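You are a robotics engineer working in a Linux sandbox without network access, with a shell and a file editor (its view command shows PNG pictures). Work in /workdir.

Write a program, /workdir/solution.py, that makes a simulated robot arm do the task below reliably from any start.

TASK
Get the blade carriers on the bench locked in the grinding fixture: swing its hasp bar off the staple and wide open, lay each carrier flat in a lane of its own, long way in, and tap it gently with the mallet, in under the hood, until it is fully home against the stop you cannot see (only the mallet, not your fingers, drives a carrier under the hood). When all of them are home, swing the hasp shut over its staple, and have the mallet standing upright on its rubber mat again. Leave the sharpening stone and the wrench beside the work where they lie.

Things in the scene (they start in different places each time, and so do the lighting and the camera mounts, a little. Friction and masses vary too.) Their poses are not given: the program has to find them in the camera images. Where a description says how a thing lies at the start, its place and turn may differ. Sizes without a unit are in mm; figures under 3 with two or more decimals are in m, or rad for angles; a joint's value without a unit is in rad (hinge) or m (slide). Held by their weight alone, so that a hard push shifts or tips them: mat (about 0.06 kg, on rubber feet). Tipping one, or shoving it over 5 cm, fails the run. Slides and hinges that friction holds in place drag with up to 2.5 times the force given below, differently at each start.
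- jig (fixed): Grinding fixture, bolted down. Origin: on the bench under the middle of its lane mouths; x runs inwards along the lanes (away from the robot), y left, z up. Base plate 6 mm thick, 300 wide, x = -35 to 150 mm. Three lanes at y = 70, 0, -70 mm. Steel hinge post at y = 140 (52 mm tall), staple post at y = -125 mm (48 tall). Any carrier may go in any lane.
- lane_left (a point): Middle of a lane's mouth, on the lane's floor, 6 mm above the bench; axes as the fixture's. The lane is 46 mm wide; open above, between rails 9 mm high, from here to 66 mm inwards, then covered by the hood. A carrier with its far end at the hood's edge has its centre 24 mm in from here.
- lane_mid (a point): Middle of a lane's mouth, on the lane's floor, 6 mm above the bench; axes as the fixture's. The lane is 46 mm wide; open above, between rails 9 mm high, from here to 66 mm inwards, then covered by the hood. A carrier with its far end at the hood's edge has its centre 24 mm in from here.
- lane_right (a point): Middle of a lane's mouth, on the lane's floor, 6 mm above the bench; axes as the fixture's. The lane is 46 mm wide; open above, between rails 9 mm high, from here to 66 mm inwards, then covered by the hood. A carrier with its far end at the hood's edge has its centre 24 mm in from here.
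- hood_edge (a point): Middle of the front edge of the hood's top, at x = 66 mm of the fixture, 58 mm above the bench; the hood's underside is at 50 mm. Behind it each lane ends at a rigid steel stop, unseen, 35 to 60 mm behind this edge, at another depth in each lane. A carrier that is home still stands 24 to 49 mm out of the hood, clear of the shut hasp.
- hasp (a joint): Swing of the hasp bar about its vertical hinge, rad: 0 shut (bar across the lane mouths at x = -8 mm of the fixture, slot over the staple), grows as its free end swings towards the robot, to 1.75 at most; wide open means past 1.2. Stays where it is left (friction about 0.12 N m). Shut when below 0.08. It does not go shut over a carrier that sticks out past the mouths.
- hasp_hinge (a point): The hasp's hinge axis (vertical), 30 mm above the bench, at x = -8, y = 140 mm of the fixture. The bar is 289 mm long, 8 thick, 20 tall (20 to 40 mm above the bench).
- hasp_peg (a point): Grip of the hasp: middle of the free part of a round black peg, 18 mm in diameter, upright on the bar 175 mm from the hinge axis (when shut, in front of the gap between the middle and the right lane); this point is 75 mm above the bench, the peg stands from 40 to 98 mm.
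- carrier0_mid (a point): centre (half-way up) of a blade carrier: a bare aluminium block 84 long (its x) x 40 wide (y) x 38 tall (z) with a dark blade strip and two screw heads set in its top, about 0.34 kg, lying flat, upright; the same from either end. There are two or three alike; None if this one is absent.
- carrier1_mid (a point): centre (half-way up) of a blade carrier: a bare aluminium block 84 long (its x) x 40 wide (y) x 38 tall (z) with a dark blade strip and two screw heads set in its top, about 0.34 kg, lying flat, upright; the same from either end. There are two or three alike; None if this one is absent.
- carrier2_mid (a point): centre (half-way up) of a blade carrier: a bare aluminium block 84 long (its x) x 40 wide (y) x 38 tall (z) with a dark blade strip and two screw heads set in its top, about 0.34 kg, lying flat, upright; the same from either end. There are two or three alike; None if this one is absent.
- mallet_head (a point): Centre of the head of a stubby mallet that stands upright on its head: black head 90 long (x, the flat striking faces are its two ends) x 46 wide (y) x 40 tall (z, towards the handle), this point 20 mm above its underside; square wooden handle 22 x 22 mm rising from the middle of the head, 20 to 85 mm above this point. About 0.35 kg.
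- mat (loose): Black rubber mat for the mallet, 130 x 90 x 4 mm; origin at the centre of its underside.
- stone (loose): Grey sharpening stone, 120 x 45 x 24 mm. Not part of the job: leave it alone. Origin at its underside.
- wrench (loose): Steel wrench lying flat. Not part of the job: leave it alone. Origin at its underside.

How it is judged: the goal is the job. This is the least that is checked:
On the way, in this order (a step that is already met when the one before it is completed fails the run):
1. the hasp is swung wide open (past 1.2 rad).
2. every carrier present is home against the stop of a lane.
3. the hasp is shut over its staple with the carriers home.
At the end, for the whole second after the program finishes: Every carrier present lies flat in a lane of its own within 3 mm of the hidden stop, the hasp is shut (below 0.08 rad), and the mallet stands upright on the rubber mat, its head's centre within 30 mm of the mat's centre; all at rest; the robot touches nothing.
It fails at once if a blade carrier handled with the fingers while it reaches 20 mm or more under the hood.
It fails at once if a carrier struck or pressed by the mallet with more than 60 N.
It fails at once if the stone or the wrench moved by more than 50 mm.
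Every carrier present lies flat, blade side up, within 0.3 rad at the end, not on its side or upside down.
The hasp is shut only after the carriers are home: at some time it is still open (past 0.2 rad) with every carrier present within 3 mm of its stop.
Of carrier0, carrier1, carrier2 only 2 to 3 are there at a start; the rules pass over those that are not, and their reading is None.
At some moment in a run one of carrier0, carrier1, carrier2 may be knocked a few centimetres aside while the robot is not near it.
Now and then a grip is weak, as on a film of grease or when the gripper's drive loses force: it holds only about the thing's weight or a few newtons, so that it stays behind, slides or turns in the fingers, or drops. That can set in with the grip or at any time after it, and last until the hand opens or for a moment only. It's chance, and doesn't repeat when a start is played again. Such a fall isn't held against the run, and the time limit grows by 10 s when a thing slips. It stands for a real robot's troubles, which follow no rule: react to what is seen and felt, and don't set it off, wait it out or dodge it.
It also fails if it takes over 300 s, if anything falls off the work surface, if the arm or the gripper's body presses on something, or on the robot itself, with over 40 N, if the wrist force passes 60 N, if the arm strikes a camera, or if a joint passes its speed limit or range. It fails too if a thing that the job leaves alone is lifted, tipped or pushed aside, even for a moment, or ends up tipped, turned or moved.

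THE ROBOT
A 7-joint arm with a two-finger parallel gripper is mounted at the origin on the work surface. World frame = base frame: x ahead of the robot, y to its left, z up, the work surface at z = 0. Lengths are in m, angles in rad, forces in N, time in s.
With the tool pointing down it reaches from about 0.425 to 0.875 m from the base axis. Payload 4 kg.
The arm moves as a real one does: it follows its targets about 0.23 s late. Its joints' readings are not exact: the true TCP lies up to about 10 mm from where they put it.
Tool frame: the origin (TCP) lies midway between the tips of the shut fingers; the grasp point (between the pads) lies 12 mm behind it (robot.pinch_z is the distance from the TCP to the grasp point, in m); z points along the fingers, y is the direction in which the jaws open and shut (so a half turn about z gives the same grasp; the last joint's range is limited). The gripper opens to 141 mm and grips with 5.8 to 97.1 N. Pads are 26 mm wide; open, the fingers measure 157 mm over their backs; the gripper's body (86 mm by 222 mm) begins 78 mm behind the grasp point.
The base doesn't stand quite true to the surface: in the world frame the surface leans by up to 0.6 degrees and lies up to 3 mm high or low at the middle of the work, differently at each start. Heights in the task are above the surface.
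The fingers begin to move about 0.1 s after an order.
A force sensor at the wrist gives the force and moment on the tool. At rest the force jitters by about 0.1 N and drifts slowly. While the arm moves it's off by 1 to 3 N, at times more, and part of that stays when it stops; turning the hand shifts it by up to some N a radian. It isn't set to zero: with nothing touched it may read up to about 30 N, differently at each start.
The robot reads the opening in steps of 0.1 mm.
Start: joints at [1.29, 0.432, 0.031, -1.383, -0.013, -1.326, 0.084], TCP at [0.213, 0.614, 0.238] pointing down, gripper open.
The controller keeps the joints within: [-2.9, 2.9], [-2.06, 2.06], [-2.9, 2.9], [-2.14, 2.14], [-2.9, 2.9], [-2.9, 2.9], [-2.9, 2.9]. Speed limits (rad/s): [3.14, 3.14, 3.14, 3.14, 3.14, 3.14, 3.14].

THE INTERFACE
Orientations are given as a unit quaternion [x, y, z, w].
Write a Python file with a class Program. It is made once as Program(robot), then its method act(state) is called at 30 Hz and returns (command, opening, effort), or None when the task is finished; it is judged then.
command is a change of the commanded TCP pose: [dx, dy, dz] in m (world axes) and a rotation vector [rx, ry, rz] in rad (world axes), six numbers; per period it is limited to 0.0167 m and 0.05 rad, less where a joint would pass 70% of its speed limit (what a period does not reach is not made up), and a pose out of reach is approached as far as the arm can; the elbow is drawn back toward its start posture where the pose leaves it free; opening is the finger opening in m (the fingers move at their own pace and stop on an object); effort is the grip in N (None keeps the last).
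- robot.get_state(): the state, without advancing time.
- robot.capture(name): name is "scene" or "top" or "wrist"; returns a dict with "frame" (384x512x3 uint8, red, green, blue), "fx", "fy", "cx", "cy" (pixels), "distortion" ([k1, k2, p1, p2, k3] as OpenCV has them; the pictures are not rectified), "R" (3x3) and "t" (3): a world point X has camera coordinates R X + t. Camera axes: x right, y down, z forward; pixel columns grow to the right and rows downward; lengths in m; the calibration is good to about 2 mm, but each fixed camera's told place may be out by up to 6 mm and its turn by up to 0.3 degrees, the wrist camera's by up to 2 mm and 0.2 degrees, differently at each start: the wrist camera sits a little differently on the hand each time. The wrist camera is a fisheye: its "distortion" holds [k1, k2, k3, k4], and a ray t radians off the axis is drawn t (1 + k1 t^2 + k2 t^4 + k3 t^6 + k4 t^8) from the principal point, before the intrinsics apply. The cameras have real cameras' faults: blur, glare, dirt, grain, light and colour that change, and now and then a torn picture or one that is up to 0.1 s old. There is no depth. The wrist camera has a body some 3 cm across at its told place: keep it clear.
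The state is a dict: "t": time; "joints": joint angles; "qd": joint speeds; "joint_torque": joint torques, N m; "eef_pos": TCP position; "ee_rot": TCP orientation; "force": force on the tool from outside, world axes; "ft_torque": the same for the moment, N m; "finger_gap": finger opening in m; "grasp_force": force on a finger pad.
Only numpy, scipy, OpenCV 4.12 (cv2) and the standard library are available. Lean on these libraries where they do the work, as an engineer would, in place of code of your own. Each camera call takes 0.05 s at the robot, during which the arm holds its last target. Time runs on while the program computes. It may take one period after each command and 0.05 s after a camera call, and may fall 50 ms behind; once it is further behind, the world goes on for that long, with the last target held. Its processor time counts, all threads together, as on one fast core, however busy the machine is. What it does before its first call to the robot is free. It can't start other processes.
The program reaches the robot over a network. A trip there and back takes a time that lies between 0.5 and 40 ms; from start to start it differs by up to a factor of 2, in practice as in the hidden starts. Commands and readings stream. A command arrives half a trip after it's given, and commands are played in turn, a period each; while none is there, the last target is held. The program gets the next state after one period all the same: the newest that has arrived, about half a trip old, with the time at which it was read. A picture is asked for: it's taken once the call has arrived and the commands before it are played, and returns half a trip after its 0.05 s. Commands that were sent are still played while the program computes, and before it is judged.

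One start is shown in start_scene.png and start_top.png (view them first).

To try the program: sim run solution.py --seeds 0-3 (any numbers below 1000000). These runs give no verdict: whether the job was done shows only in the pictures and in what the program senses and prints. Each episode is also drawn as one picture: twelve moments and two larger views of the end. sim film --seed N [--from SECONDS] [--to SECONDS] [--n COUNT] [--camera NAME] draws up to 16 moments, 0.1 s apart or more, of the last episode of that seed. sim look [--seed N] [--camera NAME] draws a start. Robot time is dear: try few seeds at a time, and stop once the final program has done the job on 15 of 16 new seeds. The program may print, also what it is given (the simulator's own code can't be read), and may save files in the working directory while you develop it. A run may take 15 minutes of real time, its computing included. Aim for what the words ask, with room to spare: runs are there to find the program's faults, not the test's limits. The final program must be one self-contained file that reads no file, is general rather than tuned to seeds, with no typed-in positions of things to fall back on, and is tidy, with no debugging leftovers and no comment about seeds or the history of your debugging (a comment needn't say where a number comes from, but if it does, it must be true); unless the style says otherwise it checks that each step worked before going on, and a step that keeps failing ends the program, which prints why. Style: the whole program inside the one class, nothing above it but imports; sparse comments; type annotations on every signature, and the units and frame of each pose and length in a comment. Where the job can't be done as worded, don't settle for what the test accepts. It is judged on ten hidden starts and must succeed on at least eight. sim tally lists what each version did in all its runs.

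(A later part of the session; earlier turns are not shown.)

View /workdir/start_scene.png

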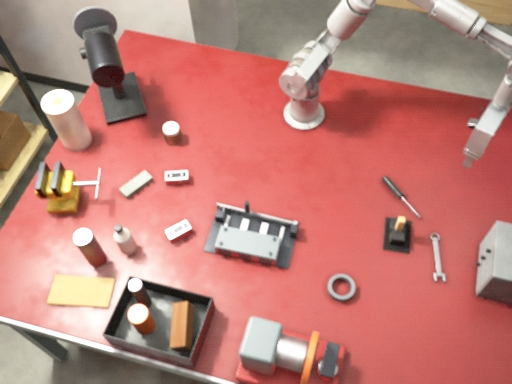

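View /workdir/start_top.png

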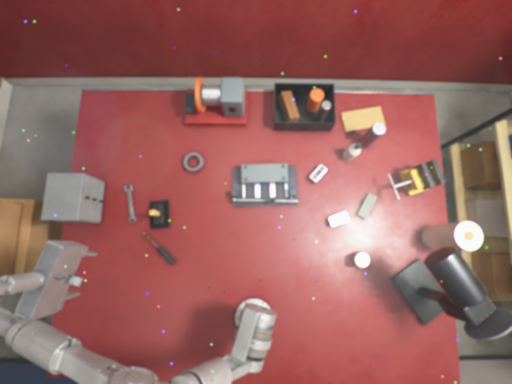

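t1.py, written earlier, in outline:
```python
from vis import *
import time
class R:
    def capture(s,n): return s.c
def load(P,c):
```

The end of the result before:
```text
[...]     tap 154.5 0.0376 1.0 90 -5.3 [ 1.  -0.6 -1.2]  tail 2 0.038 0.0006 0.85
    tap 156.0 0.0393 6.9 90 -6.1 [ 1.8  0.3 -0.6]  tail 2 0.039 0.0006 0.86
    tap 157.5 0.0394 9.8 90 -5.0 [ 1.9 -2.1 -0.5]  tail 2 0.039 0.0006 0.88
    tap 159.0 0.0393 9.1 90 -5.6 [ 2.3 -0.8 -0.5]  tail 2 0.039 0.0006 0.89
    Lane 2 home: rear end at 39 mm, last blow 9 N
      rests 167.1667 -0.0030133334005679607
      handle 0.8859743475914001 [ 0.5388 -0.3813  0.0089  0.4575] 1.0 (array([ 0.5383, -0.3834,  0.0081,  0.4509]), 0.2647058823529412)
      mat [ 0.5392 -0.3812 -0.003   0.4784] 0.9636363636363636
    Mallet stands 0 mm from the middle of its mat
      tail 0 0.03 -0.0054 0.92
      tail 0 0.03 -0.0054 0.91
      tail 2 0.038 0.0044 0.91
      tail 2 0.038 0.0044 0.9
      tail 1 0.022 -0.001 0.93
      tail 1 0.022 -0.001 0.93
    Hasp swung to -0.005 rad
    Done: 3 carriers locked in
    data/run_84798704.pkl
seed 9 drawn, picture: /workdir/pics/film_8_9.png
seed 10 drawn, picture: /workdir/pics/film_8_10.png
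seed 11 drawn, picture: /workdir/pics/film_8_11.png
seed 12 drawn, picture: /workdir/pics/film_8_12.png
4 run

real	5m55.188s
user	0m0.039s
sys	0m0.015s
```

```bash
cd /workdir; cat > t3.py <<'E'
from t1 import *
out=[]
for n in (109281862,84798704,120683840):
    D,T,J,M=pickle.load(open(f'data/run_{n}.pkl','rb')); P=Program(R())
    out.append(draw(P,load(P,D[7]),[(P.jig_edges,J)])[50:560,220:820])
    if n==84798704:
        for s in T[::2]:
            if 18.5<s['t']<20.8 or 95.6<s['t']<98.6: print(round(s['t'],2),s['hand'][:4],(s['eef_pos']-s['hand'][:3])*1000,s['force'],s['finger_gap'],round(s['grasp_force'],1))
mont(out,'pics/m.png')
E
python3 t3.py
```

View /workdir/pics/m.png

```text
18.57 [0.5454 0.0728 0.0671 1.1546] [24.2561 -8.3363  0.3005] [ 2.5755  3.4297 -0.3091] 0.017816 10.0
18.63 [0.5398 0.0754 0.0671 1.1194] [25.1084 -9.5015  0.2952] [ 2.9     3.6512 -1.1122] 0.017816 10.0
18.7 [0.5341 0.0782 0.0671 1.083 ] [ 25.7968 -10.7292   0.2437] [ 3.491   3.5048 -0.546 ] 0.017816 10.0
18.77 [0.5284 0.0814 0.0671 1.0455] [ 26.3308 -11.9817   0.1837] [ 2.8218  4.1511 -1.243 ] 0.017816 10.0
18.83 [0.5226 0.0849 0.0671 1.0069] [ 26.7467 -13.2571   0.1878] [ 3.2638  4.6904 -1.4929] 0.017816 10.0
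18.9 [0.5168 0.0887 0.0671 0.9674] [ 26.9461 -14.6025   0.1032] [ 2.3205  3.695  -2.0502] 0.017816 10.0
18.97 [0.5111 0.0928 0.0671 0.9271] [ 27.0229 -15.8934   0.084 ] [ 3.2444  4.3566 -2.0516] 0.017816 10.0
19.03 [0.5055 0.0973 0.0671 0.8862] [ 26.8776 -17.1873   0.0139] [ 2.7146  3.4251 -2.4342] 0.017816 10.0
19.1 [0.4999 0.102  0.0671 0.8447] [ 26.6163 -18.5093  -0.0146] [ 1.9032  3.7388 -2.0831] 0.017816 10.0
19.17 [0.4945 0.1069 0.0671 0.8028] [ 26.2464 -19.7583  -0.0513] [ 2.0784  4.3833 -3.6358] 0.017816 10.0
19.23 [0.4893 0.1122 0.0671 0.7606] [ 25.6414 -20.9582  -0.0915] [ 2.3466  4.0934 -3.2514] 0.017816 10.0
19.3 [0.4843 0.1177 0.0671 0.7182] [ 24.948  -22.0375  -0.1015] [ 2.5345  3.8328 -2.818 ] 0.017816 10.0
19.37 [0.4796 0.1234 0.0671 0.6758] [ 23.979  -23.0632  -0.1948] [ 2.5427  3.9199 -3.4526] 0.017816 10.0
19.43 [0.4751 0.1292 0.0671 0.6334] [ 22.9536 -23.8746  -0.2245] [ 2.4265  3.8191 -3.1121] 0.017816 10.0
19.5 [0.4708 0.1353 0.0671 0.5912] [ 21.7652 -24.4872  -0.2825] [ 2.2861  3.7445 -3.6431] 0.017816 10.0
19.57 [0.4669 0.1415 0.0671 0.5493] [ 20.4221 -25.0032  -0.3595] [ 2.1517  3.9213 -3.4905] 0.017816 10.1
19.63 [0.4632 0.1477 0.0671 0.5078] [ 19.336  -25.5392  -0.3681] [ 2.5697  4.4139 -3.9388] 0.017816 10.1
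19.7 [0.4598 0.1541 0.0671 0.4669] [ 18.1135 -26.0073  -0.4472] [ 2.0753  4.6914 -4.7527] 0.017816 10.1
19.77 [0.4568 0.1604 0.0671 0.4266] [ 16.8993 -26.266   -0.4599] [ 2.697   3.8079 -5.2465] 0.017816 10.0
19.83 [0.4541 0.1668 0.0671 0.3871] [ 15.6175 -26.4785  -0.5051] [ 3.4109  4.9075 -5.5736] 0.017816 10.0
19.9 [0.4516 0.1731 0.0671 0.3485] [ 14.3505 -26.4648  -0.5171] [ 3.1305  5.6483 -5.9281] 0.017816 10.0
19.97 [0.4495 0.1793 0.0671 0.311 ] [ 13.0834 -26.3592  -0.5679] [ 3.6068  5.8343 -5.9383] 0.017816 10.0
20.03 [0.4477 0.1854 0.0671 0.2746] [ 11.8595 -26.0998  -0.5779] [ 3.7408  7.2327 -6.2246] 0.017816 10.0
20.1 [0.4461 0.1913 0.0671 0.2394] [ 10.5719 -25.5106  -0.5587] [  4.213    6.9948 -11.186 ] 0.017816 10.0
20.17 [0.4448 0.1971 0.0671 0.2057] [  9.3452 -24.8782  -0.4928] [  6.838    6.2872 -17.8283] 0.017816 10.1
20.23 [0.4448 0.1971 0.0671 0.2057] [  7.0896 -18.4594  -0.2869] [  9.6263   6.6117 -20.8593] 0.017816 10.0
20.3 [0.4461 0.1913 0.0671 0.2394] [ 3.8991 -6.6977 -0.3351] [ 10.9808   7.9778 -19.4954] 0.017816 10.0
20.37 [0.4477 0.1854 0.0671 0.2746] [ 0.9154  4.7615 -0.3273] [ 12.0775   9.1141 -21.3627] 0.017816 10.0
20.43 [0.4495 0.1793 0.0671 0.311 ] [-1.8636 14.2293 -0.2246] [ 11.6057   8.8518 -18.7653] 0.017816 10.0
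20.5 [0.4516 0.1731 0.0671 0.3485] [-4.0362 20.7138 -0.1822] [ 10.735   10.9574 -17.8944] 0.017816 10.0
20.57 [0.4541 0.1668 0.0671 0.3871] [-6.2368 26.0202 -0.2306] [  8.1508  10.4279 -14.4182] 0.017816 10.0
20.63 [0.4568 0.1604 0.0671 0.4266] [-8.626  30.4887 -0.3088] [ 3.5334  8.4206 -6.2286] 0.017816 10.0
20.7 [0.4568 0.1604 0.0671 0.4266] [-7.4652 25.8676 -0.3243] [ 1.5561  7.5699 -4.3645] 0.017816 10.0
20.77 [0.4568 0.1604 0.0671 0.4266] [-5.74   19.9825 -0.2711] [ 1.5638  7.7689 -3.1554] 0.017816 10.0
95.63 [ 0.5491 -0.3831  0.0559 -1.0529] [-0.3097  0.176  11.8787] [ 3.2403  7.6797 -2.6272] 0.039984 0.0
95.7 [ 0.5491 -0.3831  0.0559 -1.0529] [-0.3597  0.088   8.0576] [ 3.5745  7.6371 -2.1075] 0.039984 0.0
95.77 [ 0.5491 -0.3831  0.0559 -1.0529] [-0.3265  0.1351  5.0499] [ 3.0571  7.4627 -1.8793] 0.039984 0.0
95.83 [ 0.5491 -0.3831  0.0559 -1.0529] [-0.2364  0.1005  3.1203] [ 2.8615  7.9107 -1.773 ] 0.039984 0.0
95.9 [ 0.5491 -0.3831  0.0559 -1.0529] [-0.1642  0.043   1.9524] [ 2.9858  7.7613 -1.4853] 0.039984 0.0
95.97 [ 0.5491 -0.3831  0.0559 -1.0529] [-0.1463 -0.0041  1.298 ] [ 3.1587  7.5532 -1.5448] 0.039984 0.0
96.03 [ 0.5491 -0.3831  0.0559 -1.0529] [-0.1294 -0.0448  0.9117] [ 3.2768  7.9072 -1.6051] 0.039984 0.0
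96.1 [ 0.5491 -0.3831  0.0559 -1.0529] [-0.0523 -0.0226  0.6287] [ 3.3433  7.9036 -1.5736] 0.039984 0.0
96.17 [ 0.5491 -0.3831  0.0559 -1.0529] [-0.0677  0.0267  0.3715] [ 3.186   7.8826 -1.4148] 0.039984 0.0
96.23 [ 0.5491 -0.3831  0.0559 -1.0529] [-0.1208  0.0372  0.1048] [ 3.3386  7.9194 -1.2729] 0.038352 0.0
96.3 [ 0.5491 -0.3831  0.0559 -1.0529] [-0.1636  0.0645 -0.0932] [ 3.1926  7.9074 -1.2948] 0.03128 0.0
96.37 [ 0.5491 -0.3831  0.0559 -1.0529] [ 0.25    0.2219 -0.2537] [ 7.3334  9.8043 -2.6593] 0.022439999999999998 7.4
96.43 [ 0.5491 -0.3831  0.0559 -1.0529] [ 0.2431  0.2898 -0.3147] [3.0488 7.5529 0.3343] 0.022168 15.0
96.5 [ 0.5491 -0.3831  0.0559 -1.0529] [ 0.2302  0.2723 -0.3207] [3.1378 8.1418 2.2012] 0.022168 15.0
96.57 [ 0.5491 -0.3831  0.0559 -1.0529] [ 0.2617  0.2558 -0.4823] [3.3858 7.4347 0.2772] 0.021896 14.8
96.63 [ 0.5491 -0.3831  0.0559 -1.0529] [ 0.0383  0.4942 -1.0332] [ 3.9074  7.5245 -1.5334] 0.021896 15.0
96.7 [ 0.5491 -0.3831  0.0559 -1.0529] [ 0.0626  0.4967 -1.0839] [3.5561 8.0242 1.2471] 0.021896 27.2
96.77 [ 0.5491 -0.3831  0.0559 -1.0529] [ 0.0418  0.5185 -1.2233] [3.8891 7.7933 1.052 ] 0.021896 27.2
96.83 [ 0.5491 -0.3831  0.0559 -1.0529] [ 0.0106  0.573  -1.3942] [4.1216 7.8182 0.8871] 0.021896 27.2
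96.9 [ 0.5491 -0.3831  0.0559 -1.0529] [-0.0438  0.6412 -1.5402] [ 4.0517  7.5618 -0.3014] 0.021896 27.2
96.97 [ 0.5491 -0.3831  0.0559 -1.0529] [-0.0107  0.6712 -1.5218] [ 4.3108  7.38   -1.5321] 0.021896 27.2
97.03 [ 0.5491 -0.3831  0.0575 -1.0529] [-0.0705  0.6836 -2.9891] [ 4.4798  7.3244 -2.841 ] 0.021896 27.2
97.1 [ 0.5491 -0.3831  0.061  -1.0529] [-0.154   0.8454 -6.4435] [ 4.4969  7.3243 -3.6982] 0.021896 27.2
97.17 [ 0.5491 -0.3831  0.0648 -1.0529] [ -0.2031   0.989  -10.1429] [ 3.7709  7.8336 -4.325 ] 0.021896 27.2
97.23 [ 0.5491 -0.3831  0.0675 -1.0529] [ -0.2278   0.8895 -12.0791] [ 3.7475  8.1108 -4.4084] 0.021896 27.2
97.3 [ 0.5491 -0.3831  0.0679 -1.0529] [ -0.5792   1.3074 -10.911 ] [ 4.3362  7.7631 -3.8539] 0.021896 27.2
97.37 [ 0.5491 -0.3831  0.0679 -1.0529] [-1.2194  2.2281 -8.7727] [ 3.4697  7.787  -4.1662] 0.021896 27.2
97.43 [ 0.5491 -0.3831  0.0679 -1.0529] [-1.4834  2.7146 -6.2246] [ 2.9525  7.9441 -3.7121] 0.021896 27.2
97.5 [ 0.5491 -0.3831  0.0679 -1.0529] [-1.4083  2.6222 -3.9543] [ 2.8574  8.1718 -3.9815] 0.021896 27.2
97.57 [ 0.5491 -0.3831  0.0679 -1.0529] [-1.1064  2.0344 -2.3935] [ 2.8014  8.0957 -3.9856] 0.021896 27.2
97.63 [ 0.5491 -0.3831  0.0679 -1.0529] [-0.791   1.513  -1.4679] [ 3.1688  8.0096 -4.3188] 0.021896 27.2
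97.7 [ 0.5491 -0.3831  0.0685 -1.0529] [-0.6099  1.2547 -1.4597] [ 3.1075  8.2369 -4.1896] 0.021896 27.2
97.77 [ 0.5491 -0.3831  0.0723 -1.0529] [-0.4723  0.9634 -4.9402] [ 3.4174  8.3763 -4.2021] 0.021896 27.2
97.83 [ 0.5491 -0.3831  0.0791 -1.0529] [ -0.3749   0.6511 -11.4979] [ 3.3859  8.6171 -4.2252] 0.021896 27.2
97.9 [ 0.5491 -0.3831  0.088  -1.0529] [ -0.1917   0.2836 -19.7576] [ 3.8088  8.2796 -4.8354] 0.021896 27.2
97.97 [ 0.5491 -0.3831  0.0979 -1.0529] [  0.0727  -0.167  -27.8275] [ 3.3188  8.2523 -4.9549] 0.021896 27.2
98.03 [ 0.5491 -0.3831  0.1082 -1.0529] [  0.5021  -0.9098 -34.0368] [ 3.4434  7.8438 -4.8915] 0.021896 27.2
98.1 [ 0.5491 -0.3831  0.1177 -1.0529] [  0.5412  -1.225  -37.459 ] [ 3.5878  8.0621 -4.6085] 0.021896 27.2
98.17 [ 0.5491 -0.3831  0.1256 -1.0529] [  0.5718  -1.2296 -37.6418] [ 3.6153  7.5729 -4.2184] 0.021896 27.2
98.23 [ 0.5491 -0.3831  0.1311 -1.0529] [  0.5858  -1.2781 -34.3473] [ 3.5065  7.55   -3.9796] 0.021896 27.2
98.3 [ 0.5491 -0.3831  0.1331 -1.0529] [  0.6598  -1.2448 -27.2725] [ 3.4417  7.9907 -3.5229] 0.02176 27.2
98.37 [ 0.5498 -0.3811  0.1331 -1.0552] [ -0.138   -3.211  -18.7122] [ 2.3827  8.0852 -0.7548] 0.016592 0.0
98.43 [ 0.5498 -0.3811  0.1331 -1.0552] [  0.0451  -3.6151 -10.9288] [ 3.2715  7.7288 -0.7212] 0.004216 0.0
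98.5 [ 0.5498 -0.3811  0.1331 -1.0552] [-0.0682 -3.5427 -5.8218] [ 3.0921  7.2458 -1.2496] 0.001088 0.0
98.57 [ 0.5498 -0.3811  0.1331 -1.0552] [-0.5808 -3.0388 -3.0899] [ 3.2435  7.3091 -1.0836] 0.000408 0.0
```

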